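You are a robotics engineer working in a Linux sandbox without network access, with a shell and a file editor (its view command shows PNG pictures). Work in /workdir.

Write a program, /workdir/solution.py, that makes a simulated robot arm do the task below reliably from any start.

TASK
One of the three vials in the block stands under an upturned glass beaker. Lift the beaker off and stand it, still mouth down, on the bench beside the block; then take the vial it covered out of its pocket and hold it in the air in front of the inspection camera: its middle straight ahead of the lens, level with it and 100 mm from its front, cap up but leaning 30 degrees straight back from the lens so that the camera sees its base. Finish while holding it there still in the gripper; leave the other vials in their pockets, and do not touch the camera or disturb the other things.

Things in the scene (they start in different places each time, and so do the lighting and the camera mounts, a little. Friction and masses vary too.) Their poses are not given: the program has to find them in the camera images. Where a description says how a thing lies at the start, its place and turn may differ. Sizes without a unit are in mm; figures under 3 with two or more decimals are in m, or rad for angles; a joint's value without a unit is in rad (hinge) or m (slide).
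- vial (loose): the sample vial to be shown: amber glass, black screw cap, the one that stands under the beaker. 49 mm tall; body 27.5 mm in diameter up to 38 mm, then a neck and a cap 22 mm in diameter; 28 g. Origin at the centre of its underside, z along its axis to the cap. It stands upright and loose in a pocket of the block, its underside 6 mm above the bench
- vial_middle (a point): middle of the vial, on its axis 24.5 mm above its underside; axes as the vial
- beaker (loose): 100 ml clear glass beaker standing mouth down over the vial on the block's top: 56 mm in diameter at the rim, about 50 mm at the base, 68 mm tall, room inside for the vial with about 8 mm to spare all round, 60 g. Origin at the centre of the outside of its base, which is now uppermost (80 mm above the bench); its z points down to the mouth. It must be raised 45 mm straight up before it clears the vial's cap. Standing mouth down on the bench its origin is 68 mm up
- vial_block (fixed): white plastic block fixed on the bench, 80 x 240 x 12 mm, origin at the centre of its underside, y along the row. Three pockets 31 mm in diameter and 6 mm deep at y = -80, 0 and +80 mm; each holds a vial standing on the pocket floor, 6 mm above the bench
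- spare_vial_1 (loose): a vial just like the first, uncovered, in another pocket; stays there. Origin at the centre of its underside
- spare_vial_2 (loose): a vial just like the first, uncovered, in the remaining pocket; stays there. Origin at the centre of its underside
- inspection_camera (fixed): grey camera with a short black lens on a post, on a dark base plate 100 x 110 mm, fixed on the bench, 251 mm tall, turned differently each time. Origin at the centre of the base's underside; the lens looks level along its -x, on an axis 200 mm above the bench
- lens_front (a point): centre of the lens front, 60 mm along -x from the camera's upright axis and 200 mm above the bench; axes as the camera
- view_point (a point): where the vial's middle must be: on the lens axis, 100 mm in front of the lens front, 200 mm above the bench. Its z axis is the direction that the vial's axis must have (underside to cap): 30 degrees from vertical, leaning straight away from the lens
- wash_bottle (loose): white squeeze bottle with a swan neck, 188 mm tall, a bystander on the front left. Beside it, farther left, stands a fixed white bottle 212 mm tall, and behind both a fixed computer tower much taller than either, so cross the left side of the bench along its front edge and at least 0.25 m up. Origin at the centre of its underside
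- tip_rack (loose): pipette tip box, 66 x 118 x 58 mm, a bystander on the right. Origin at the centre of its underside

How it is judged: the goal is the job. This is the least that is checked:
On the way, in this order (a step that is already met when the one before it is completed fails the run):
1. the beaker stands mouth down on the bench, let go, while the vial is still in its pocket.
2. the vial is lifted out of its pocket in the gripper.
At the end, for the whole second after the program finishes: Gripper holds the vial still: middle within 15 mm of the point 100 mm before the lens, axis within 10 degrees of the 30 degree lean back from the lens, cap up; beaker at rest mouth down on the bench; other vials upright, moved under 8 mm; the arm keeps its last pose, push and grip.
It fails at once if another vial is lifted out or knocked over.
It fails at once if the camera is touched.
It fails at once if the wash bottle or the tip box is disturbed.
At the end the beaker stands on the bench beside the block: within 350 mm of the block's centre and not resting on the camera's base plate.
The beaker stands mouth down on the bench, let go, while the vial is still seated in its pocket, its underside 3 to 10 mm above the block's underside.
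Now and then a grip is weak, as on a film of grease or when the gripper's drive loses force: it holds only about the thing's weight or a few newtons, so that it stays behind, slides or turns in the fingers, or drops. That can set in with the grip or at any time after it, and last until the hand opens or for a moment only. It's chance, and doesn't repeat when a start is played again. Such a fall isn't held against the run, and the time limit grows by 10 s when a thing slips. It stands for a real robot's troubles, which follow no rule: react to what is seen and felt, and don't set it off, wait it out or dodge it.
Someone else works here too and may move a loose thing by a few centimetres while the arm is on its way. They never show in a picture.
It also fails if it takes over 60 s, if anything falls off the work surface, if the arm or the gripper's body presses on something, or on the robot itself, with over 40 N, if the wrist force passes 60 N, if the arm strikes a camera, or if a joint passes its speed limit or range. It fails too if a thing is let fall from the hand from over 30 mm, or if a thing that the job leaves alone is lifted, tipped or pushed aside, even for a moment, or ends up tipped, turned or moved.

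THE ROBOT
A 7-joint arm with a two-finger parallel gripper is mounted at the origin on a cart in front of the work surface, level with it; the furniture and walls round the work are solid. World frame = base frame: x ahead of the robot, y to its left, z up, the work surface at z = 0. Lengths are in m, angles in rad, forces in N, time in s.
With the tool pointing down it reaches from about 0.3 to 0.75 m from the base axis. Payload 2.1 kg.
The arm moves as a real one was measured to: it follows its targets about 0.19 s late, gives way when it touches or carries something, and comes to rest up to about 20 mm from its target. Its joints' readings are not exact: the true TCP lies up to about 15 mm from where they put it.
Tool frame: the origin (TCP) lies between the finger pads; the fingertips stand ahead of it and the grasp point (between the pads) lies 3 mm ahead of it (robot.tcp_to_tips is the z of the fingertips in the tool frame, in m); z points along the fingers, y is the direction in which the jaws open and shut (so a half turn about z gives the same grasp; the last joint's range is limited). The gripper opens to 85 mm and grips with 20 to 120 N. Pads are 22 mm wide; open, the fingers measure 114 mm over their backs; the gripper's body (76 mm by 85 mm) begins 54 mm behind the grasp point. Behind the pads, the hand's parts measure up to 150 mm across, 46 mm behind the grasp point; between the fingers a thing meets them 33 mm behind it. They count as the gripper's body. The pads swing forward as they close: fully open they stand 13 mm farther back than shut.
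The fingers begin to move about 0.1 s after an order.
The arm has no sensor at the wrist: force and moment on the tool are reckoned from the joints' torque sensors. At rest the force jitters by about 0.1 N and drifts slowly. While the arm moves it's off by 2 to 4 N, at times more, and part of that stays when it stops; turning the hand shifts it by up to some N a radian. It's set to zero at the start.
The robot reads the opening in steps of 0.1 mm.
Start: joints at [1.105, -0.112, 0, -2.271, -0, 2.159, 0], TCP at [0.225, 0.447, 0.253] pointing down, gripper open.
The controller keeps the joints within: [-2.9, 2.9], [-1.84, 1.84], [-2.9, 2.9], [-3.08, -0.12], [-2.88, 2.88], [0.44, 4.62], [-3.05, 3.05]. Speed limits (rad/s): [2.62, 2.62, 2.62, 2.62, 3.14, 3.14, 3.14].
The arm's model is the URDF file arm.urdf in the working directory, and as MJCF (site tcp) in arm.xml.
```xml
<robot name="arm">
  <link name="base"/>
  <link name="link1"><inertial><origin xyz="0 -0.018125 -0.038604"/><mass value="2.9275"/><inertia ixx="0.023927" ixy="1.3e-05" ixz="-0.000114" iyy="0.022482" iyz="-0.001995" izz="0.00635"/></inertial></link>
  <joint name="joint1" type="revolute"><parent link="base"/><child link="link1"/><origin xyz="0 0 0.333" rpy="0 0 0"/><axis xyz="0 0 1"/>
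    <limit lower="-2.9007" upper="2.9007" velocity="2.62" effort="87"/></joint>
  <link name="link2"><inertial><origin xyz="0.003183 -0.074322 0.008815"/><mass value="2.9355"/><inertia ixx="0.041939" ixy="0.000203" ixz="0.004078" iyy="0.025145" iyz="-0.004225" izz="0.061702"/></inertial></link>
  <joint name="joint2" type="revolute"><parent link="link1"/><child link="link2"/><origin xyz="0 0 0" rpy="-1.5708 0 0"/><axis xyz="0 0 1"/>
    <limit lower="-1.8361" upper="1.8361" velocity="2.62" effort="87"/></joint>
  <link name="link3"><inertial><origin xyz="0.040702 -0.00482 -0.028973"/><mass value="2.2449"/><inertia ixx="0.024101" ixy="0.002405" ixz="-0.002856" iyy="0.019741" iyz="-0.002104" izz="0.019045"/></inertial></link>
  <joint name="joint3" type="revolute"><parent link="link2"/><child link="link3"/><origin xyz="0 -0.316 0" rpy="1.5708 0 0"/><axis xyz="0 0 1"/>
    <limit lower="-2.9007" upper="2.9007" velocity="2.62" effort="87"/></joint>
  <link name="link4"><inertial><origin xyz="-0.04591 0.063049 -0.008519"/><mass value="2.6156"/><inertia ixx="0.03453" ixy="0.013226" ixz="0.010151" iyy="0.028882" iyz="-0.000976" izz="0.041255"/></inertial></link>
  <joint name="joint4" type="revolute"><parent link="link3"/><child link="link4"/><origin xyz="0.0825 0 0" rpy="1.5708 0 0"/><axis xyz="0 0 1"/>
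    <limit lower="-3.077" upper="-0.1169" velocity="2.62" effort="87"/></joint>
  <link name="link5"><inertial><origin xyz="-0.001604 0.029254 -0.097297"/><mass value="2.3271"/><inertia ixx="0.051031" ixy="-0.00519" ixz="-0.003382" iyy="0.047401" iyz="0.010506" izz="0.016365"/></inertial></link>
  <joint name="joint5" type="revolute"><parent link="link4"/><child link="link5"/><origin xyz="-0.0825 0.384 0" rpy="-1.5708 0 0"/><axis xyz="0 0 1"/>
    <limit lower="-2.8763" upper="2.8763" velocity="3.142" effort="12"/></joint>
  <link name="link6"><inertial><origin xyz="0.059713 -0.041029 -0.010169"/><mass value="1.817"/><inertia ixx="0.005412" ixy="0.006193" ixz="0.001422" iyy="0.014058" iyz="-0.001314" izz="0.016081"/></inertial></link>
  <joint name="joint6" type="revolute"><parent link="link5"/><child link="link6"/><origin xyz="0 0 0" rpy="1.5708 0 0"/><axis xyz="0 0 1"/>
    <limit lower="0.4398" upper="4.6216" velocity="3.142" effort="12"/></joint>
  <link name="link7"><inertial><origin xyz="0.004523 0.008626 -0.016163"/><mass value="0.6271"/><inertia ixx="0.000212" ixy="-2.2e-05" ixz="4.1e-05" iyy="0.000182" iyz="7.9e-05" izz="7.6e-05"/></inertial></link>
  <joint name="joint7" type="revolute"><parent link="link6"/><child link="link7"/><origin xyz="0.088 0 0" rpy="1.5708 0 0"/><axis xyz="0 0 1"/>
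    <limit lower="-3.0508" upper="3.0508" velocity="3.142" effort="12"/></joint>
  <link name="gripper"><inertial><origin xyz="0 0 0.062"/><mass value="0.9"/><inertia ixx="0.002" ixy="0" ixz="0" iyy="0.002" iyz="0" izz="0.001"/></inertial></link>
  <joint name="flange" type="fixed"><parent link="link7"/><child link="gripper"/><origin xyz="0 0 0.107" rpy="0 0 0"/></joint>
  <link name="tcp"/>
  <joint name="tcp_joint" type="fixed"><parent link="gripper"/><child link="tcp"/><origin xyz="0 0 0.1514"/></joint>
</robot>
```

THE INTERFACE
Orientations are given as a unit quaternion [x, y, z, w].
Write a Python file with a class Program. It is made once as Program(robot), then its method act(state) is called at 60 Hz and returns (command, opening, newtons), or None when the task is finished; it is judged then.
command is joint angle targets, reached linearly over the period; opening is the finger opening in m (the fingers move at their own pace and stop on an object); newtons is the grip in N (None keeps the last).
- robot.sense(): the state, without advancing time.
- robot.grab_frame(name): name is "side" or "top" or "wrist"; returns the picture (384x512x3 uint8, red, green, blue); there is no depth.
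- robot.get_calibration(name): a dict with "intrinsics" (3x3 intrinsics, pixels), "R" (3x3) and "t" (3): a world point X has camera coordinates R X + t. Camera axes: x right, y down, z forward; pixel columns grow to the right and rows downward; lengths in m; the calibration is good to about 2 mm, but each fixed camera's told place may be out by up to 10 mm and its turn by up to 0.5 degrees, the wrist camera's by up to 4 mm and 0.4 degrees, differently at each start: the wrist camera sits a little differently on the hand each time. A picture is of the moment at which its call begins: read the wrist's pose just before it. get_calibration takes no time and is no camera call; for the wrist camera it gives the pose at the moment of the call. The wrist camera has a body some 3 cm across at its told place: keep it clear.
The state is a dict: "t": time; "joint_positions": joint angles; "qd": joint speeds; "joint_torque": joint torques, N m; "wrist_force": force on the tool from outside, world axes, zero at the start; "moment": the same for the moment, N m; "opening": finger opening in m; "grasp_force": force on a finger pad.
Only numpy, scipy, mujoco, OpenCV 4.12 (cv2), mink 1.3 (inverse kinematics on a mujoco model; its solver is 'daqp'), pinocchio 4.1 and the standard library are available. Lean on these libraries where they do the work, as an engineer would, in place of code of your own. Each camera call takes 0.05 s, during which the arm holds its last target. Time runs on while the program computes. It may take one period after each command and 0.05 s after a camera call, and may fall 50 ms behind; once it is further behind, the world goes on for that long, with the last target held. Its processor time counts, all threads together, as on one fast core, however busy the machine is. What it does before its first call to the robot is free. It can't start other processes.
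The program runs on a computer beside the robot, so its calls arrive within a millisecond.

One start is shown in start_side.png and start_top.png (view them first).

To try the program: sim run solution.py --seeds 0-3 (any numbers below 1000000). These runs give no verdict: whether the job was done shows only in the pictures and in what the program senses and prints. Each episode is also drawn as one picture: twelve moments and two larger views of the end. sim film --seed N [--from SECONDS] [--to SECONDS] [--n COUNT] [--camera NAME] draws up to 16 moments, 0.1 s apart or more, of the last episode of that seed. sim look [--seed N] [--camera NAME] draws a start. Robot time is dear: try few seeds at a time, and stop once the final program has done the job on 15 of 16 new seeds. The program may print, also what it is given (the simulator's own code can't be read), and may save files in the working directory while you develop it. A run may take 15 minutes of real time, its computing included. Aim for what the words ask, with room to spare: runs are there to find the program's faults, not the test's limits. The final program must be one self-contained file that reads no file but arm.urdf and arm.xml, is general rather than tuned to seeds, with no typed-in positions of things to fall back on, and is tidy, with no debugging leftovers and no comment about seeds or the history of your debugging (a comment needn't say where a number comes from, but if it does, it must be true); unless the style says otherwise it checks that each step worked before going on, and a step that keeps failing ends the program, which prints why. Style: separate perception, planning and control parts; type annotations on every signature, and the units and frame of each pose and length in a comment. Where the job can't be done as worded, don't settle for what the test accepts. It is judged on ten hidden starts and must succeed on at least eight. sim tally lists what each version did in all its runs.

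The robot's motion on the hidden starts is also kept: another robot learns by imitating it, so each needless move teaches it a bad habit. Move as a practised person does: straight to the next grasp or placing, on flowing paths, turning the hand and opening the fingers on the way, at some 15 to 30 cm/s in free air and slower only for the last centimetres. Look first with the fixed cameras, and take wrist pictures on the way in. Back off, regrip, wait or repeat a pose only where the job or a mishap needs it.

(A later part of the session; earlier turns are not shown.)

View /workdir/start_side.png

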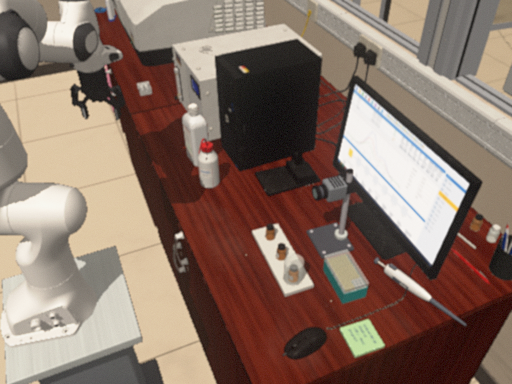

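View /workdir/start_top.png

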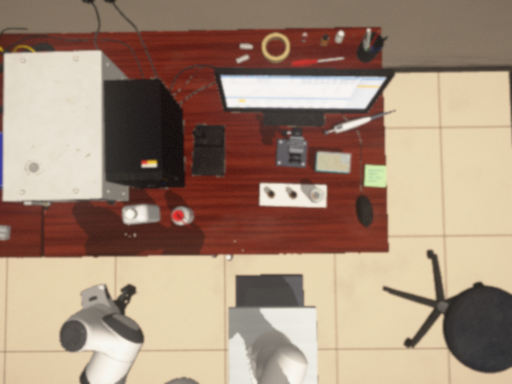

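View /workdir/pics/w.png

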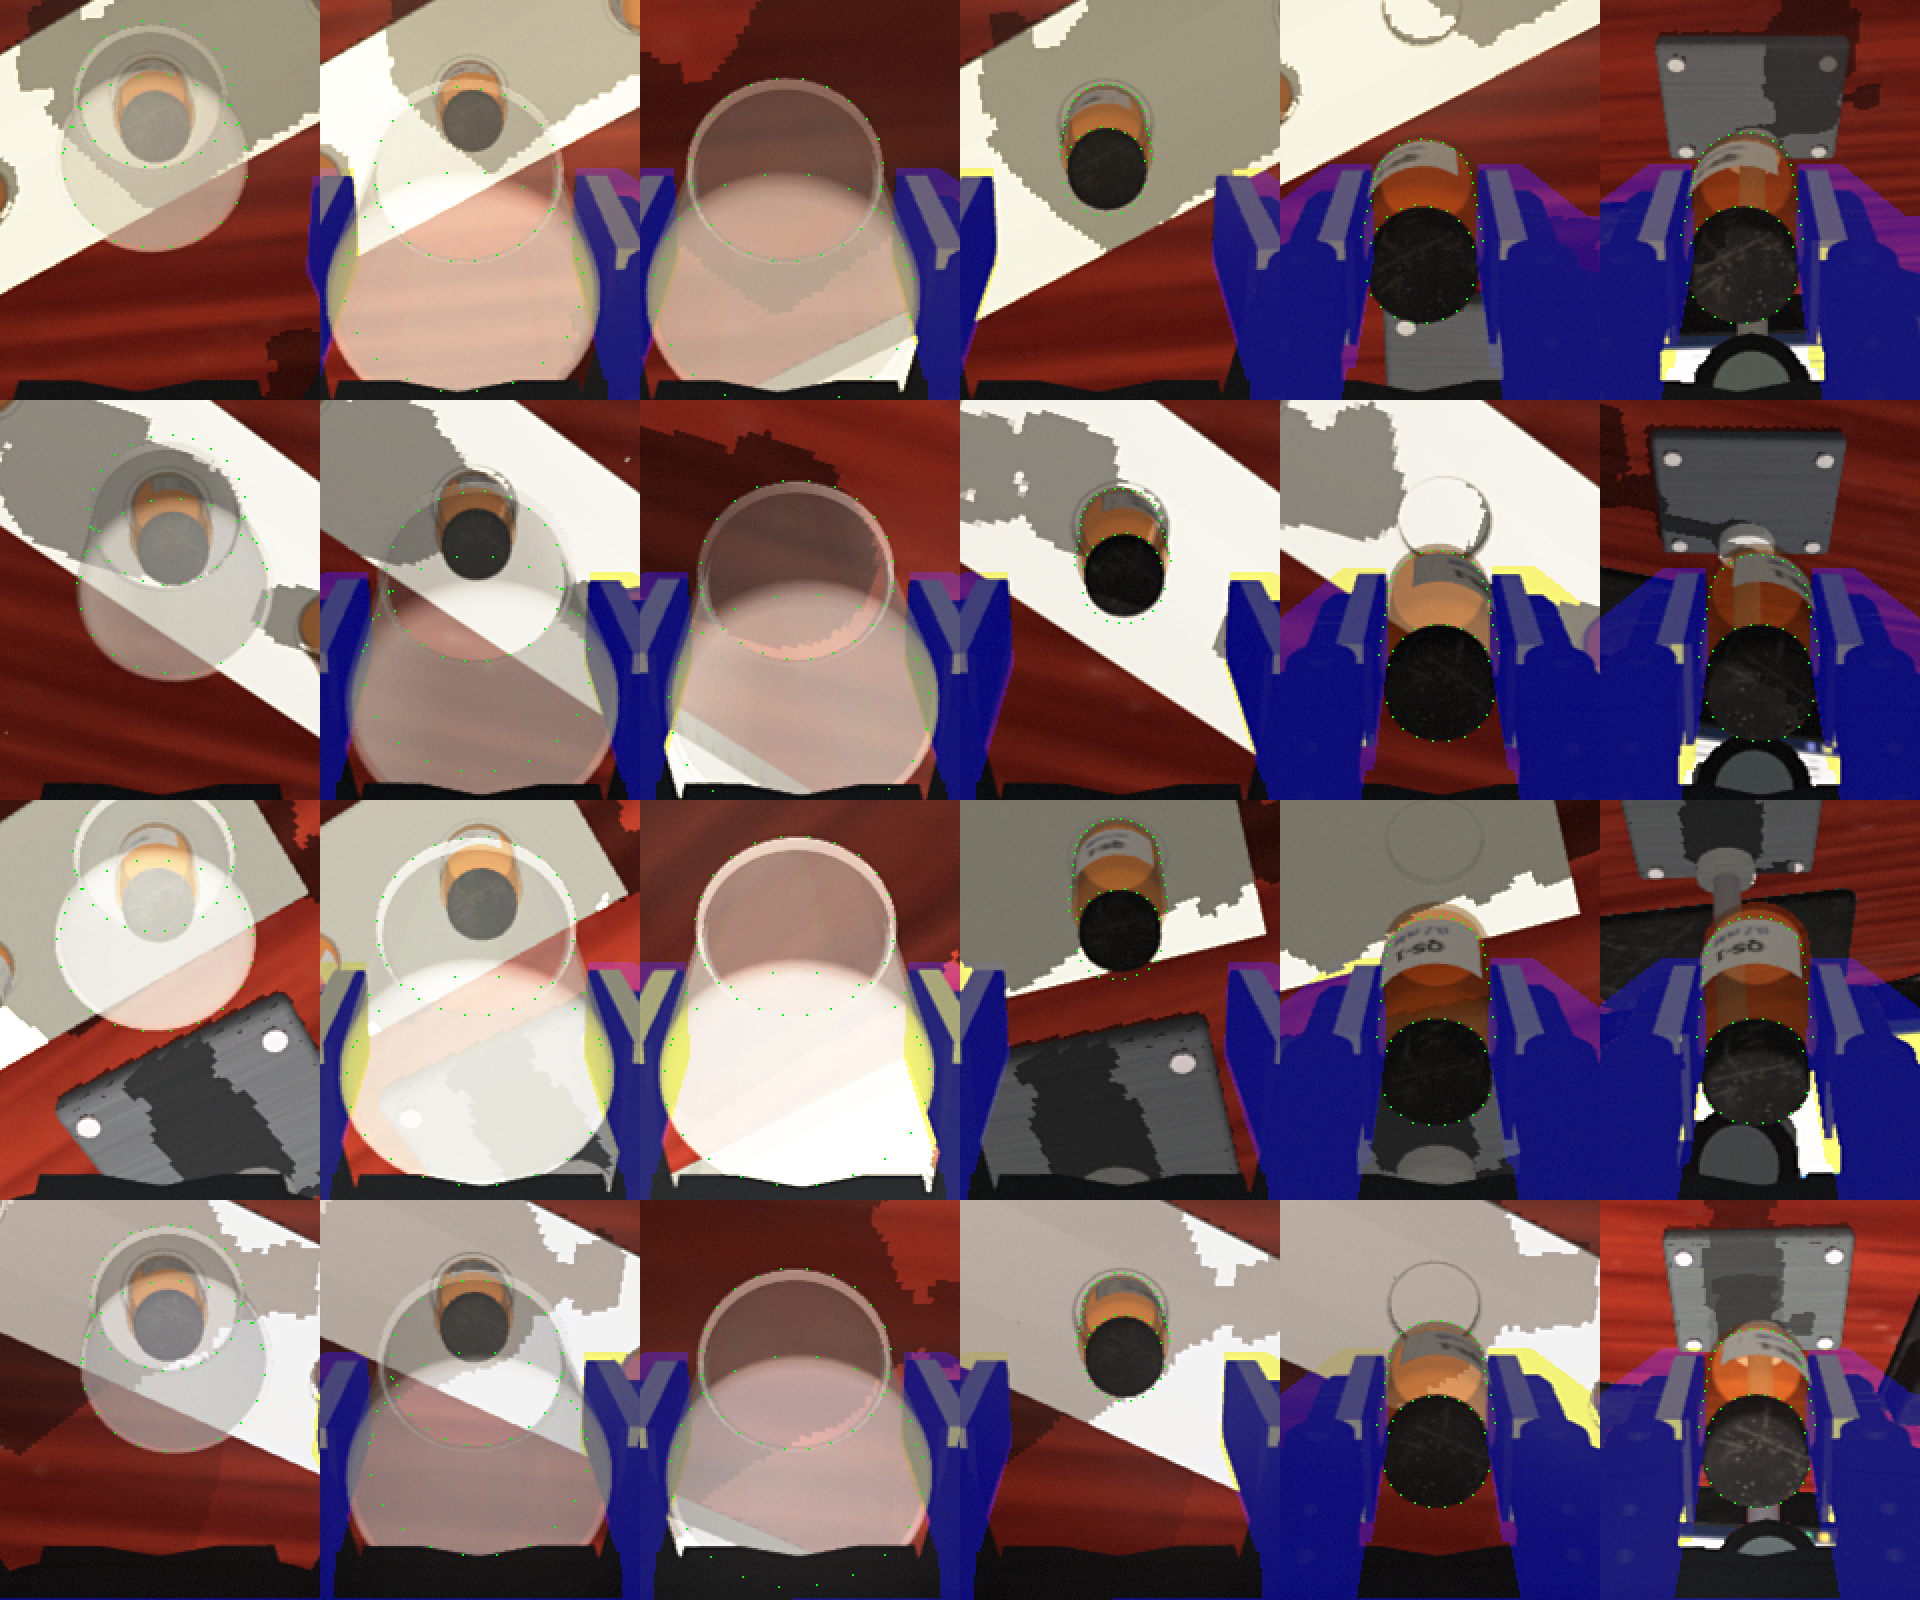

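```bash
cd /workdir; sed -i 's/\[x, y, -0.066\] for x in (-0.015, 0.04)/[x, y, -0.060] for x in (-0.018, 0.04)/' src/b_see.py; cat src/*.py > solution.py; cat > dev/t3.py <<'E'
from t2 import *
S={BEAKER:[],VIAL:[]}
for s in range(1,10):
    log,fr=load(s);top=make_view(*fr[1][2:]);b=find_block(top);k=find_covered_pocket(top,b);held=None;first=True;th=BEAKER
    for st,T,v in views(fr):
        if st['grasp_force']<5:
            if held: th=VIAL;held=None;continue
            b=fit_box([v],b,BLOCK_SIZE,50,(30,10,4,2) if first else(8,4,2),.02) or b
            g=Placement(b.apply(POCKET_FLOORS[k])+UP*(.04 if th is BEAKER else .0245),UP)
            if not first: S[th].append((v,g))
            first=False
        else:
            if held is None: held=g.moved(T.inverse());n=0
            n+=1
            if n%3==1: S[th].append((v,held.moved(T)))
pi=np.pi;o=[]
for th,P in((VIAL,[[-.0235,.0135,-pi,0,14],[.0145,.0105,-pi,0,10],[.024,.0105,0,pi,10]]),(BEAKER,[[-.033,.028,-pi,0,12],[-.033,.028,0,pi,12],[.033,.0255,-pi,0,10],[.033,.0255,0,pi,10]])):
    for it in range(3):
        t=replace(th,outline=np.vstack([ring(*p) for p in P]),patches=());F=[fit_shifted(v,t,g,.006) for v,g in S[th]];print(th.name,np.mean([f[1] for f in F]).round(3))
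        for p in P:
            H=p[0]+np.arange(-.006,.0061,.0005);Rr=p[1]+np.arange(-.003,.0031,.00025)
            M=np.array([[np.mean([likeness(v,replace(t,outline=ring(h,r,*p[2:])),f[0].middle[None],f[0].axis[None],True)[0] for (v,g),f in list(zip(S[th],F))[it%2::2]]) for r in Rr] for h in H])
            i,j=np.unravel_index(M.argmax(),M.shape)
            if it==2: o.append(cv2.putText(cv2.applyColorMap(cv2.resize((M.clip(0,1)*300).clip(0,255).astype('u1'),None,fx=12,fy=12,interpolation=0),2),'h%.1f r%.2f'%(p[0]*1e3,p[1]*1e3),(5,20),0,.6,(255,255,255)))
            p[:2]=H[i],Rr[j];print('   h %.1f r %.2f  %.2f'%(p[0]*1e3,p[1]*1e3,M.max()))
sheet(o,'pics/p.png',4)
E
OMP_NUM_THREADS=1 python dev/t3.py
```

View /workdir/pics/p.png

```text
vial 0.606
   h -24.0 r 13.25  0.66
   h 14.5 r 10.25  0.63
   h 24.0 r 10.00  0.60
vial 0.651
   h -23.5 r 13.25  0.66
   h 14.5 r 10.25  0.68
   h 23.5 r 10.00  0.63
vial 0.66
   h -23.0 r 13.25  0.64
   h 14.5 r 10.25  0.68
   h 23.0 r 10.25  0.67
beaker 0.397
   h -28.5 r 25.50  0.60
   h -28.5 r 25.50  0.37
   h 32.5 r 25.50  0.39
   h 32.0 r 25.50  0.37
beaker 0.483
   h -26.5 r 25.75  0.71
   h -28.5 r 25.50  0.43
   h 30.5 r 25.50  0.42
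   h 32.0 r 25.50  0.35
beaker 0.493
   h -26.5 r 25.75  0.71
   h -28.5 r 25.50  0.43
   h 30.5 r 25.50  0.43
   h 31.5 r 25.50  0.38
```

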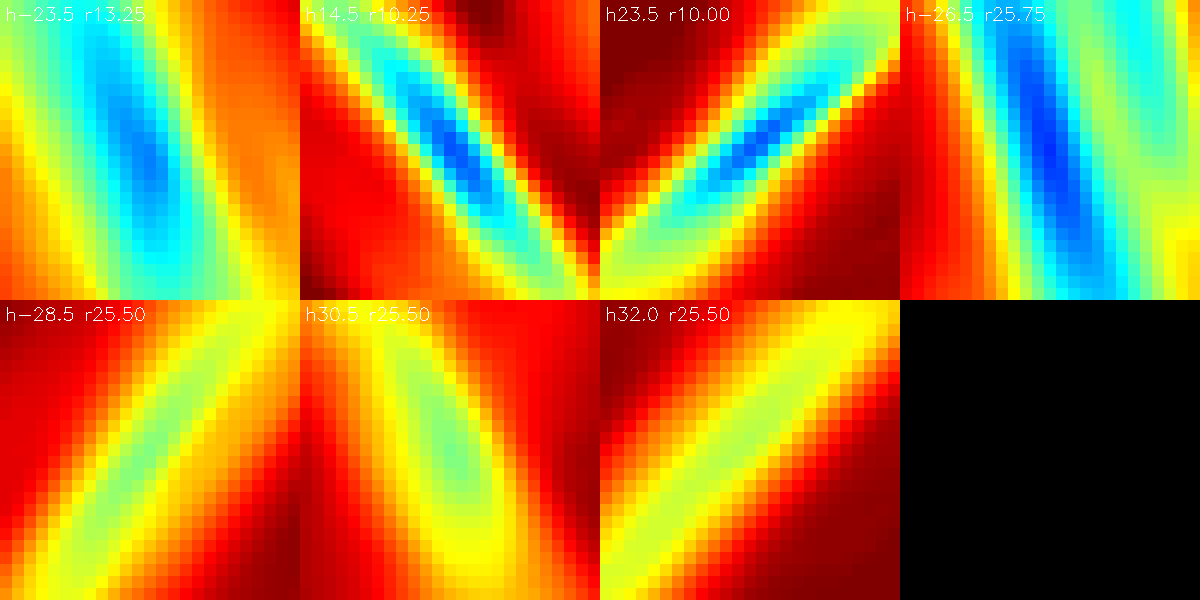

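```bash
cd /workdir; python - <<'E'
s=open('src/c_things.py').read()
s=s.replace("ring(-0.0235, 0.0135,","ring(-0.0235, 0.0133,").replace("ring(0.0145, 0.011,","ring(0.0145, 0.0102,").replace("ring(0.024, 0.011,","ring(0.0232, 0.0102,")
s=s.replace('''ring(-0.033, 0.028, -np.pi, np.pi, 24), flanks(-0.02, 0.02, 0.0255, 3),
                          ring(0.033, 0.0245, -np.pi, np.pi, 20)''','''ring(-0.032, 0.028, -np.pi, 0, 10), ring(-0.0275, 0.0256, -np.pi, np.pi, 20),
                          flanks(-0.02, 0.02, 0.0256, 3), ring(0.0315, 0.0255, -np.pi, np.pi, 20)''')
open('src/c_things.py','w').write(s)
E
cat src/*.py > solution.py; OMP_NUM_THREADS=1 python dev/t2.py
```

```text
1 [ 0.1 -1. ] 0.56 | [0.3 0.1] 0.45 | [0.5 0.6] 0.50 | [0.6 0.1] 0.52 | [-1.1  3.2] 0.12 | [-0.1  1.3] 0.99 | [-0.6  1.1] 0.99 | [-0.7  1.4] 0.93 [15.1 10.6]
    beaker [-2.7 -1.3 -1.8 40.8 -0.7  0.6 -0.1 40.6] [ 0.3  4.   4.1 64.1  0.1  4.2  1.  63.7]
    vial [-0.9 -0.9  0.2 66.5 -0.8 -0.9  0.  66.4] [ 0.3  1.2  4.9 85.   0.1  1.2  5.1 85.1]
2 [2.2 0. ] 0.57 | [1.2 0.7] 0.56 | [1.9 0.6] 0.57 | [1.6 0.8] 0.44 | [2.1 3.6] 0.12 | [0.8 0.9] 0.95 | [-0.1  1.3] 0.98 | [0.2 0.8] 0.94 [14.6 10.5]
    beaker [ 0.9  0.7 -4.  33.   0.3  0.8 -2.4 32.8] [ 1.9  3.5  0.7 60.2  3.9  4.   3.3 60.3]
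    vial [-0.8 -1.7 -1.3 63.3 -0.5 -2.5 -1.  61.9] [ 1.1  0.6  3.4 86.   1.   0.8  4.5 85.9]
3 [-2.3  1.5] 0.57 | [-2.1  0.7] 0.50 | [-1.9  1.2] 0.64 | [-2.3  1.1] 0.58 | [0.4 3.1] 0.22 | [-0.  2.] 0.95 | [-0.8  0.5] 0.98 | [-0.9  0.4] 0.91 [16.1 11.1]
    beaker [-0.5  2.1 -0.7 40.4 -0.6  2.  -0.7 40.2] [ 0.1  4.1  0.7 56.7  0.5  4.4  0.8 56.7]
    vial [ 0.5  1.6 -0.2 73.3  0.2  1.1 -0.4 72.4] [ 5.   7.9  7.  81.9  4.1  5.9  8.  82.7]
4 [3.  0.8] 0.65 | [1.  2.1] 0.54 | [1.6 2.3] 0.63 | [2.1 2.2] 0.56 | [-10.6  -1.4] 0.07 | [0.3 0.2] 0.98 | [-0.6  2. ] 1.02 | [-0.3  1.2] 1.00 [15.7 11.7]
    beaker [-0.8 -1.6  0.4 45.9 -0.2 -0.4  0.2 45.7] [ 0.5  3.2  1.6 62.4  0.8  3.4  1.3 62.4]
    vial [-0.5 -1.4 -0.2 68.3 -0.6 -1.4 -0.  68. ] [ 1.4  1.   2.6 85.3  0.9  0.4  2.7 85.3]
5 [-3.8  0.5] 0.52 | [-1.9  2.9] 0.47 | [-3.   0.7] 0.44 | [-2.2  1. ] 0.50 | [-3.   0.6] 0.64 | [-0.1  0.8] 1.10 | [-0.4  1. ] 1.02 | [-0.5  1.3] 1.01 [16.8 12.1]
    beaker [-0.9 -2.2 -0.3 30.9 -1.6 -1.7 -0.2 34.1] [ 3.3  6.6  3.7 61.1  2.1 35.9 13.  61.2]
    vial [-0.7 -3.1 -1.3 67.6 -0.4 -2.5 -0.8 67.3] [ 0.3 -0.1  3.  84.2  0.3  0.   3.1 84.1]
6 [ 2.6 -5.2] 0.32 | [-1.4 -1.8] 0.48 | [-1.1 -2.8] 0.42 | [-0.8 -2.2] 0.39 | [-2.4  2. ] 0.14 | [-2.4  0.3] 0.94 | [-0.7 -0.1] 1.02 | [-1.5  0.9] 0.97 [16.1 11.4]
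    beaker [-0.1  3.1  0.4 39.6 -0.   3.3  0.3 39.7] [ 0.4  5.7  1.1 68.5  0.6  5.8  1.2 68.3]
    vial [ 0.5  0.8  0.2 69.5  0.1 -0.5  0.7 66.8] [ 1.9  2.8  4.3 92.5  1.7  2.8  4.4 92.7]
7 [2.6 0.8] 0.65 | [1.  0.2] 0.51 | [1.6 1.4] 0.58 | [1.7 1.2] 0.64 | [10.7 10.7] 0.08 | [-0.5 -0.1] 0.72 | [-0.8  0.9] 1.04 | [-0.5  0.5] 0.96 [14.8 10.4]
    beaker [-0.4  0.7 -2.9 44.8 -0.1  1.3 -2.8 44.6] [ 1.5  5.5  1.1 56.7  1.7  4.6  1.1 56.6]
    vial [-0.7 -1.1 -0.3 66.1 -1.  -1.4 -0.3 65.5] [ 1.1  0.8  3.3 83.6  0.9  0.8  3.4 83.6]
8 [-3.8 -1.6] 0.52 | [-3.8 -1. ] 0.57 | [-3.2 -0.1] 0.56 | [-3.9  0.5] 0.57 | [-0.   0.2] 0.94 | [-0.7  1.1] 1.02 | [-0.3  0.4] 0.95 | [-0.6  0.2] 1.05 [11.8  8.3]
    beaker [ 0.4 -0.3 -1.4 39.4  0.1 -0.7 -1.4 39.4] [ 1.1  2.3  0.7 70.5  1.4  3.2  0.6 69.4]
    vial [-0.2 -1.5 -0.9 65.9 -0.6 -2.1 -0.7 65.3] [ 1.6 -0.5  4.  86.1  1.6 -0.4  2.9 86.1]
9 [-3.7  1.3] 0.50 | [-2.4  1.8] 0.59 | [-3.2  2.4] 0.52 | [-2.6  1.4] 0.50 | [-10.1  -7.1] 0.01 | [-0.1  0.8] 0.77 | [-0.3  1.2] 0.92 | [-0.3  1.2] 0.91 [14.4 10.5]
    beaker [-2.4 -3.1 -1.2 39.9 -4.8 -4.8 -1.8 39.5] [ 1.2  0.8  6.2 63.3  1.7  1.7 10.8 63.3]
    vial [-0.  -3.4 -1.4 62.2 -0.2 -3.8 -1.2 61.8] [ 1.6 -0.8  3.1 79.   2.7  1.3  3.3 78.6]
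```

```bash
cd /workdir; python - <<'E'
s=open('src/c_things.py').read()
a=s.index("def fit_held");b=s.index("def fit_fallen")
s=s[:a]+'''def find_slip(view: View, thing: Thing, tool: Pose, held: Placement) -> Placement | None:
    """Where a thing now is (m, tool frame) if it has clearly slid or turned between the pads from held."""
    def anywhere(values: Array) -> tuple[Array, Array]:
        turns = Rotation.from_rotvec(np.outer(values[:, 3], [0, 1, 0]))
        middles = turns.apply(held.middle + values[:, :3] - pivot) + pivot
        return tool.apply(middles), turns.apply(held.axis) @ tool.R.T

    def in_place(values: Array) -> tuple[Array, Array]:
        return anywhere(np.clip(values, -play, play))

    pivot = np.array([0.0, 0.0, 0.008])
    play, spread = np.array([0.0025, 0.001, 0.0035, 0.045]), np.array([0.0015, 0.0004, 0.002, 0.05])
    _, stayed = best_fit([view], thing, in_place, 0.7 * play * grid(*[[-1, 0, 1]] * 4), spread)
    trials = grid([-0.004, 0, 0.004], [0], np.arange(-0.009, 0.04, 0.003), np.radians(np.arange(-42, 43, 6)))
    found, slipped = best_fit([view], thing, anywhere, trials, spread)
    return found.moved(tool.inverse()) if slipped > max(stayed + 0.09, thing.sure) else None


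'''+s[b:]
s=s.replace("    outline: Array  #","    sure: float  # the likeness from which it counts as seen\n    outline: Array  #").replace("0.008, 0.052,","0.008, 0.052, 0.5,").replace("0.014, 0.076,","0.014, 0.076, 0.33,")
s+='''def hide_vials(view: View, middles: Array) -> None:
    """Mark upright vials, given by their middles (m, world), as not to be looked at."""
    ends = np.vstack([ring(side * 0.026, 0.016, -np.pi, np.pi, 12)[:, :3] for side in (-1, 1)])
    for middle in middles:
        cv2.fillConvexPoly(view.visible, cv2.convexHull(np.rint(view.project(middle + ends)).astype(np.int32)), 0.0)


def search(views: Sequence[View], thing: Thing, last: Placement, block: Pose) -> tuple[Placement, float]:
    """The likeliest resting placement (m, world) of a thing last known at last, and its likeness."""
    fits = []
    for view in views:
        spots = [last.middle, *telltale_spots(view, thing, block.p[2] + 1.3 * thing.radius)[:3]]
        fits += [fit_fallen([view], thing, spot, block) for spot in spots]
        unmoved, score = fit_shifted(view, thing, last, 0.012)
        fits.append((unmoved, score + 0.06))
    found, score = max(fits, key=lambda fit: fit[1])
    lean = angle(found.axis, UP)
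    return Placement(found.middle - thing.radius * lean * UP, UP) if lean < 0.12 else found, score


class Cameras:
    """Takes the robot's pictures and corrects the told places of the cameras."""

    def __init__(self, robot: Any) -> None:
        self.robot = robot
        self.mount = np.zeros(3)  # m, tool frame: the wrist camera's offset from its told place

    def told(self, name: str) -> View:
        return make_view(self.robot.get_calibration(name), self.robot.grab_frame(name))

    def fixed(self, name: str, block: Pose) -> View:
        """A fixed camera's view, made to agree on the block's pose (m, world) if the block shows."""
        view = self.told(name)
        seen = fit_box([view], Pose(block.p * [1, 1, 0], block.R), BLOCK_SIZE, 60, (12, 5, 2), 1e-5)
        return view.moved(block @ seen.inverse()) if seen else view

    def wrist(self, tool: Pose, opening: float) -> View:
        """The wrist camera's view, given the TCP's pose (m, world) and the opening (m)."""
        view = self.told("wrist").moved(Pose(tool.R @ self.mount, np.eye(3)))
        hide_gripper(view, tool, opening)
        return view


'''
s=s.replace("def fit_fallen(views: Sequence[View],","def fit_fallen(view: View,").replace("best_fit(views, thing, family, np","best_fit(view, thing, family, np").replace("fit_fallen([view]","fit_fallen(view").replace("best_fit([view]","best_fit(view").replace("def best_fit(views: Sequence[View],","def best_fit(view: View,").replace("that the views support best","that the picture supports best").replace("np.mean([likeness(view, thing, middles, axes, scale < 0.6) for view in views], axis=0)","likeness(view, thing, middles, axes, scale < 0.6)")
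open('src/c_things.py','w').write(s)

s=open('src/d_plan.py').read()
a=s.index("    def line(");b=s.index("    @staticmethod\n    def straight")
s=s[:a]+'''    def direct(self, start: Array, goal: Array) -> Trajectory:
        """A short move without an arc."""
        return self.timed([(self.kinematics.forward(q), q) for q in np.linspace(start, goal, 4)])

    def raised(self, q: Array, rise: float) -> Array:
        """Joint angles with the TCP higher by rise (m)."""
        pose = self.kinematics.forward(q)
        return self.kinematics.refine(Pose(pose.p + rise * UP, pose.R), q)

'''+s[b:]
s=s.replace('''    def aligned(''','''    def lookout(self, thing: Thing, point: Array, heading: float) -> Array:
        """Joint angles from which the wrist camera has a good view of a point (m, world)."""
        frames = frames_about(UP, heading)
        stations = [[max(point[0] - back, 0.36), point[1], self.scene.bench_height + 0.16] for back in (0, 0.04, 0.08)]
        positions, rotations = np.repeat(stations, len(frames), axis=0), np.tile(frames, (len(stations), 1, 1))
        costs = (self.scene.crowding(thing, hand_spheres(thing.opening), positions, rotations)
                 + awkwardness(rotations, heading) + 0.03 * np.abs(point[0] - positions[:, 0]))
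        return self.cheapest(positions, rotations, costs, f"look at the {thing.name}")

    def aligned(''')
s=s.replace('''    def capsules(''','''    def spare_vials(self) -> Array:
        """The middles of the vials that stay."""
        return np.delete(self.seated_vials(), self.covered, axis=0)

    def stands_on_bench(self, thing: Thing) -> bool:
        """Whether a thing is upright on the bench beside the block, clear of the stand's plate."""
        at = self.placements[thing]
        gaps = [np.linalg.norm(np.maximum(np.abs(pose.inverse().apply(at.middle)) - size / 2, 0.0)[:2])
                for pose, size in ((self.block, BLOCK_SIZE), (self.stand, PLATE_SIZE))]
        return (angle(at.axis, UP) < 0.01 and min(gaps) > thing.radius - 0.003
                and distance(at.middle, self.block.p) < 0.3)

    def capsules(''').replace("for middle in np.delete(self.seated_vials(), self.covered, axis=0)]","for middle in self.spare_vials()]").replace("VIAL.radius)\n                 for middle in self.spare","VIAL.radius) for middle in self.spare")
s=s.replace('''                   + 0.2 * np.maximum(0.17 -''','''                   + 0.2 * np.maximum(thing.radius + 0.05 - scene.clutter[tuple(cells.T)], 0.0)
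                   + 0.2 * np.maximum(0.17 - np.linalg.norm(spots - scene.bottle, axis=1), 0.0)
                   + 0.2 * np.maximum(0.17 -''')
s=s.replace("np.full(len(cells), thing.height / 2)]","np.full(len(cells), thing.height / 2 - PRESS)]").replace("MARGIN = 0.012","PRESS = 0.003  # m by which a thing is aimed below the bench, so that it surely touches down\nMARGIN = 0.012")
s=s.replace('''        along = np.linspace(0.0, 1.0, 13)''','''        span = distance(first.p[:2], last.p[:2])
        if span < 0.012 and Rotation.from_matrix(first.R.T @ last.R).magnitude() < 0.2:
            return self.direct(start, goal)
        along = np.linspace(0.0, 1.0, 13)''').replace("        span = distance(first.p[:2], last.p[:2])\n        options","        options")
open('src/d_plan.py','w').write(s)

s=open('src/e_ctl.py').read()
s=s.replace('''        self.index, self.pace''','''        self.touching = False  # in contact the integral is held, lest it wind up
        self.index, self.pace''').replace('''        self.touching = False  # in contact the integral is held, lest it wind up
        self.follow(''','''        self.force_bias = np.zeros(3)  # N, world: the slowly changing error of the reckoned force
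        self.follow(''')
s=s.replace('''    @property
    def travelled''','''    @property
    def push(self) -> Array:
        """The force (N, world) that has newly come to act on the tool."""
        return self.state["wrist_force"] - self.force_bias

    @property
    def travelled''')
s=s.replace('''        self.history.append((self.time, self.reference))
''','''        self.history.append((self.time, self.reference))
        self.force_bias += np.clip(2.0 * self.push, -4.0, 4.0) * dt
''')
s=s.replace('''    def halt(self)''','''    def advance(self, until: Callable[[], bool] = lambda: False) -> Steps:
        """Carry on to the end of the move or until a condition holds; stops on meeting an obstacle."""
        while self.moving and not until():
            if self.travelled > 0.01 and np.linalg.norm(self.push) > BUMP:
                yield from self.halt()
                raise Mishap("the hand met something on its way")
            yield self.command()

    def halt(self)''').replace("GRIP = 40.0  # N\n","GRIP = 40.0  # N\nBUMP = 15.0  # N: a new force above this stops a move\n")
open('src/e_ctl.py','w').write(s)
s=open('src/a_head.py').read()
s=s.replace('''@dataclass(frozen=True)
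class Pose''','''class Mishap(Exception):
    """One try at a step went wrong; the message says how."""


@dataclass(frozen=True)
class Pose''')
open('src/a_head.py','w').write(s)
E
cat > src/f_task.py <<'E'
TRIES = 4  # for each step
LIFT = 0.05  # m straight up with a thing before moving across
SHAFT = 0.04  # m straight down to a grasp or a placing, and straight up after letting go
WATCH_PERIOD = 0.3  # s between looks at a thing in the hand


class Job:
    """The steps of the task, each checked and tried again after a mishap; m, world, unless noted."""

    def __init__(self, cameras: Cameras, arm: Arm) -> None:
        self.cameras, self.arm, self.kinematics = cameras, arm, arm.kinematics
        self.scene = self.survey()
        self.planner = Planner(self.kinematics, self.scene)
        self.held = Placement(np.zeros(3), -UP)  # the thing in the hand, tool frame
        self.held_opening = 0.0  # m, as read when the thing was gripped

    def survey(self) -> Scene:
        """Calibrate the wrist camera on the fingers and map the bench with the fixed cameras."""
        self.cameras.mount = mount_error(self.cameras.told("wrist"), self.arm.tool, self.arm.state["opening"])
        top = self.cameras.told("top")
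        block, bottle, free = find_block(top), find_wash_bottle(top), find_free_bench(top)
        stand = find_stand([top, self.cameras.fixed("side", block)])
        covered = find_covered_pocket(top, block)
        beaker = block.apply(POCKET_FLOORS[covered] * [1, 1, 0] + (BLOCK_SIZE[2] + BEAKER.height / 2) * UP)
        return Scene(block, stand, bottle, covered, free, find_clutter(free, block, stand, bottle),
                     {BEAKER: Placement(beaker, UP)})

    def steps(self) -> Steps:
        yield from self.persist(BEAKER, self.uncover)
        self.scene.placements[VIAL] = Placement(self.scene.seated_vials()[self.scene.covered], UP)
        yield from self.persist(VIAL, self.show)

    def persist(self, thing: Thing, step: Callable[[], Steps]) -> Steps:
        """Do a step on a thing, finding the thing anew after each mishap."""
        for attempt in range(TRIES):
            try:
                if attempt:
                    yield from self.relocate(thing)
                return (yield from step())
            except Mishap as mishap:
                print(f"{self.arm.time:.1f} s: {mishap}")
        raise Failure(f"handling the {thing.name} went wrong {TRIES} times")

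    def uncover(self) -> Steps:
        """Stand the beaker on the bench."""
        if not self.scene.stands_on_bench(BEAKER):
            yield from self.take(BEAKER)
            yield from self.lift(BEAKER, self.planner.parking(BEAKER, self.held, self.arm.tool), SHAFT)
            yield from self.stand_down(BEAKER)

    def show(self) -> Steps:
        """Bring the vial to rest before the lens; if the grip fails on the way, stand it down for a new one."""
        arm, scene = self.arm, self.scene
        yield from self.take(VIAL)
        yield from self.lift(VIAL, self.planner.showing(self.held), 0.0)
        deadline = np.inf
        while arm.time < deadline:
            before, was_moving = arm.tool, arm.moving
            view, firm = yield from self.watch(VIAL)
            if not firm:
                yield from arm.halt()
                self.carry_to(VIAL, self.planner.parking(VIAL, self.held, arm.tool), 0.0, SHAFT)
                yield from self.stand_down(VIAL)
                raise Mishap("the grip on the vial gave way, so it was stood on the bench")
            if was_moving and deadline == np.inf and arm.remaining < 0.06:
                stand = fit_box([view], scene.stand, PLATE_SIZE, 10, (10, 5, 3, 2), 0.004)
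                if stand and distance(stand.apply(VIEW_POINT), scene.stand.apply(VIEW_POINT)) < 0.015:
                    scene.stand = stand
            goal = Placement(VIEW_POINT, VIEW_AXIS).moved(scene.stand)
            if distance(self.kinematics.forward(arm.goal).apply(self.held.middle), goal.middle) > 0.002:
                arm.goal = self.planner.aligned(arm.goal, self.held, goal)
            if arm.remaining == 0.0:
                deadline = min(deadline, arm.time + 4.0)
                vial = self.held.moved(arm.tool)
                arm.touching = distance(vial.middle, goal.middle) < 0.004 and angle(vial.axis, goal.axis) < 0.05
                if arm.touching and distance(before.p, arm.tool.p) < 0.0007:
                    return
        raise Failure("the vial does not come to rest before the lens")

    def look(self) -> Steps:
        """Take a wrist picture without stopping; returns the view."""
        yield self.arm.command(CAMERA_TIME / 2)
        return self.cameras.wrist(self.arm.tool, self.arm.state["opening"])

    def take(self, thing: Thing) -> Steps:
        """Go to a thing, correcting the aim with wrist pictures on the way in, and grip it."""
        arm, scene = self.arm, self.scene
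        grasp = self.planner.grasp(thing, scene.stand.yaw)
        planned = scene.placements[thing].moved(self.kinematics.forward(grasp).inverse())
        self.reach_for(thing, grasp)
        yield from arm.advance(lambda: arm.travelled > SHAFT)
        arm.opening = thing.opening
        seen = arm.remaining < 0.06
        for mark in (0.24, 0.15, 0.09, 0.04):
            if arm.remaining > mark:
                yield from arm.advance(lambda: arm.remaining < mark)
                view = yield from self.look()
                if block := fit_box([view], scene.block, BLOCK_SIZE, 50, (8 if seen else 30, 8, 4, 2), 0.02):
                    scene.anchor(block)
                found, score = fit_shifted(view, thing, scene.placements[thing], 0.009 if seen else 0.018)
                if score > thing.sure:
                    scene.placements[thing] = found
                seen = score > thing.sure * (0.7 if seen else 1.0)
                arm.goal = self.planner.aligned(arm.goal, planned, scene.placements[thing])
        if not seen:
            yield from arm.halt()
            raise Mishap(f"the {thing.name} is not where it was")
        yield from arm.advance()
        yield from self.grip(thing)

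    def reach_for(self, thing: Thing, goal: Array) -> None:
        """Set off with the empty hand to joint angles (rad), passing the wash bottle high and in front."""
        start, end, bottle = self.arm.tool.p, self.kinematics.forward(goal).p, self.scene.bottle
        via = bottle + [-0.12, -0.08, 0.31] if start[1] > bottle[1] > end[1] else None
        lift = float(np.clip(self.scene.bench_height + 0.09 - start[2], 0.0, 0.06))
        drop = float(np.clip(self.scene.bench_height + 0.12 - end[2], 0.0, SHAFT if lift else 0.06))
        self.arm.follow(self.planner.route(self.arm.reference, goal, lift, drop, thing,
                                           hand_spheres(thing.opening), via))

    def grip(self, thing: Thing) -> Steps:
        """Close the fingers on a thing and check its width and the force."""
        arm = self.arm
        arm.opening = 0.0
        yield from arm.run(0.2)
        arm.touching = True
        firm = yield from arm.run(0.7, lambda: arm.state["grasp_force"] > 0.6 * GRIP)
        view = yield from self.look()
        self.held_opening = arm.state["opening"]
        if not firm or abs(self.held_opening - thing.width) > 0.004:
            yield from self.let_go(thing)
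            raise Mishap(f"no firm grip on the {thing.name}")
        at = self.scene.placements[thing].moved(arm.tool.inverse())
        centred = Placement(at.middle * [1, 0, 1], unit(at.axis * [1, 0, 1]))
        self.held = find_slip(view, thing, arm.tool, centred) or centred

    def carry_to(self, thing: Thing, goal: Array, lift: float, drop: float) -> None:
        """Set off with the thing in the hand to joint angles (rad); lift and drop (m) as in Planner.route."""
        self.arm.follow(self.planner.route(self.arm.reference, goal, lift, drop, thing,
                                           load_spheres(thing, self.held)))

    def lift(self, thing: Thing, goal: Array, drop: float) -> Steps:
        """Set off with a thing and see that it comes along; if it slips, lower it to where it was."""
        arm, origin = self.arm, self.arm.reference
        self.carry_to(thing, goal, LIFT, drop)
        for mark in (0.35 * LIFT, LIFT):
            firm = True
            while firm and arm.travelled < mark:
                _, firm = yield from self.watch(thing, lambda: arm.travelled >= mark, 1.0)
            if not firm:
                yield from arm.halt()
                self.check_in_hand(thing)
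                arm.follow(self.planner.direct(arm.reference, origin))
                yield from arm.run(3.0, lambda: not arm.moving or self.touched_down() or self.hand_empty(thing))
                yield from self.let_go(thing)
                raise Mishap(f"the {thing.name} slipped as it was lifted")

    def watch(self, thing: Thing, until: Callable[[], bool] = lambda: False, seconds: float = WATCH_PERIOD) -> Steps:
        """Carry a thing on for a time (s), until a condition holds or until the grip changes, then look at it.

        Returns the view and whether the grip is still firm.
        """
        felt = self.feels_firm()
        yield from self.arm.run(seconds, lambda: until() or self.hand_empty(thing) or self.feels_firm() != felt)
        view = yield from self.look()
        self.check_in_hand(thing)
        slipped = find_slip(view, thing, self.arm.tool, self.held)
        self.held = slipped or self.held
        return view, self.feels_firm() and not slipped

    def feels_firm(self) -> bool:
        state = self.arm.state
        return state["grasp_force"] > 0.3 * GRIP and abs(state["opening"] - self.held_opening) < 0.003

    def hand_empty(self, thing: Thing) -> bool:
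        return self.arm.state["opening"] < thing.width - 0.012

    def check_in_hand(self, thing: Thing) -> None:
        if self.hand_empty(thing):
            raise Mishap(f"the {thing.name} is gone from the hand")

    def touched_down(self) -> bool:
        return self.arm.remaining < SHAFT and self.arm.push[2] > 6.0

    def stand_down(self, thing: Thing) -> Steps:
        """Finish the move that stands a thing on the bench, let go and see that it stands."""
        arm = self.arm
        goal = Placement(self.kinematics.forward(arm.goal).apply(self.held.middle), UP)
        while arm.moving and not self.touched_down():
            self.scene.placements[thing] = Placement(np.r_[arm.tool.p[:2], goal.middle[2] + PRESS], UP)
            _, firm = yield from self.watch(thing, lambda: not arm.moving or self.touched_down())
            if not firm:
                arm.goal = self.planner.aligned(arm.goal, self.held, goal)
        yield from self.let_go(thing)
        view = yield from self.look()
        self.scene.placements[thing], score = fit_shifted(view, thing, Placement(goal.middle + PRESS * UP, UP), 0.012)
        if score < thing.sure or not self.scene.stands_on_bench(thing):
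            raise Mishap(f"the {thing.name} is not seen standing where it was put")

    def let_go(self, thing: Thing) -> Steps:
        arm = self.arm
        yield from arm.halt()
        arm.touching, arm.opening = True, thing.opening
        if not (yield from arm.run(1.5, lambda: arm.state["opening"] > thing.width + 0.012)):
            raise Failure("the fingers do not open")

    def relocate(self, thing: Thing) -> Steps:
        """Find where a thing has come to rest, going over to it if the wrist camera does not see it well."""
        arm, scene = self.arm, self.scene
        yield from self.let_go(thing)
        for _ in range(10):
            wrist = yield from self.look()
            hide_vials(wrist, scene.spare_vials())
            last = scene.placements[thing]
            found, score = search([wrist], thing, last, scene.block)
            close = score > thing.sure + 0.06 and distance(found.middle[:2], arm.tool.p[:2]) < 0.1
            if score < thing.sure + 0.06:
                views = [self.cameras.fixed(name, scene.block) for name in ("side", "top")]
                for view in views:
                    hide_vials(view, scene.spare_vials())
                found, score = search(views, thing, last, scene.block)
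            scene.placements[thing] = found if score > thing.sure else last
            if close and distance(found.middle, last.middle) < 0.004 and angle(found.axis, last.axis) < 0.2:
                return
            if close:
                yield from arm.run(WATCH_PERIOD)
            else:
                self.reach_for(thing, self.planner.lookout(thing, scene.placements[thing].middle, scene.stand.yaw))
                yield from arm.advance()
        raise Failure(f"the {thing.name} cannot be found at rest")


class Program:
    """The interface to the robot: one command a period until the job is done or has failed."""

    def __init__(self, robot: Any) -> None:
        cv2.setNumThreads(1)
        self.cameras, self.kinematics = Cameras(robot), Kinematics()
        self.arm: Arm | None = None
        self.steps: Steps | None = None

    def act(self, state: State) -> Command | None:
        try:
            if self.arm is None:
                self.arm = Arm(self.kinematics, state)
                self.steps = Job(self.cameras, self.arm).steps()
            self.arm.state = state
            return next(self.steps, None)
        except Failure as failure:
            print(f"Stopped: {failure}")
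            return None
E
cat src/*.py > solution.py
cat > dev/t4.py <<'E'
from t2 import *
import collections
R=collections.defaultdict(list);tm=[]
for s in map(int,sys.argv[1:]):
    log,fr=load(s);top=make_view(*fr[1][2:]);b=find_block(top);k=find_covered_pocket(top,b);held=None;first=True;th=BEAKER
    print(s,'bottle moved',(find_wash_bottle(make_view(*fr[-1][2:]))-find_wash_bottle(top))*1e3)
    for st,T,v in views(fr):
        if st['grasp_force']<5:
            if held: th=VIAL
            held=None;b=fit_box([v],b,BLOCK_SIZE,50,(30,10,4,2) if first else(8,4,2),.02) or b;first=False
            g=Placement(b.apply(POCKET_FLOORS[k])+UP*(.04 if th is BEAKER else .0245),UP);at,sc=fit_shifted(v,th,g,.009)
        else:
            if held is None: a=at.moved(T.inverse());held=Placement(a.middle*[1,0,1],unit(a.axis*[1,0,1]))
            for dz,da in((0,0),(6,0),(10,0),(20,0),(0,6),(0,-6),(0,9),(0,-9),(0,20)):
                r=Rotation.from_rotvec([0,np.radians(da),0]);h=Placement(held.middle-UP*dz/1e3,r.apply(held.axis));t0=time.process_time();x=find_slip(v,th,T,h);tm.append(time.process_time()-t0);R[th.name,dz,da].append(x is not None)
for k in R: print(k,sum(R[k]),len(R[k]))
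print(np.mean(tm))
E
OMP_NUM_THREADS=1 python dev/t4.py 1 2 3 4 5 6 7 8 9
```

```text
1 bottle moved [0. 0. 0.]
2 bottle moved [0. 0. 0.]
3 bottle moved [0. 0. 0.]
4 bottle moved [0. 0. 0.]
5 bottle moved [0. 0. 0.]
6 bottle moved [0. 0. 0.]
7 bottle moved [ 0. -3.  0.]
8 bottle moved [0. 0. 0.]
9 bottle moved [0. 0. 0.]
('beaker', 0, 0) 0 89
('beaker', 6, 0) 21 89
('beaker', 10, 0) 70 89
('beaker', 20, 0) 86 89
('beaker', 0, 6) 16 89
('beaker', 0, -6) 22 89
('beaker', 0, 9) 46 89
('beaker', 0, -9) 56 89
('beaker', 0, 20) 88 89
('vial', 0, 0) 4 100
('vial', 6, 0) 13 100
('vial', 10, 0) 83 100
('vial', 20, 0) 100 100
('vial', 0, 6) 7 100
('vial', 0, -6) 76 100
('vial', 0, 9) 80 100
('vial', 0, -9) 97 100
('vial', 0, 20) 98 100
0.018644168253380358
```

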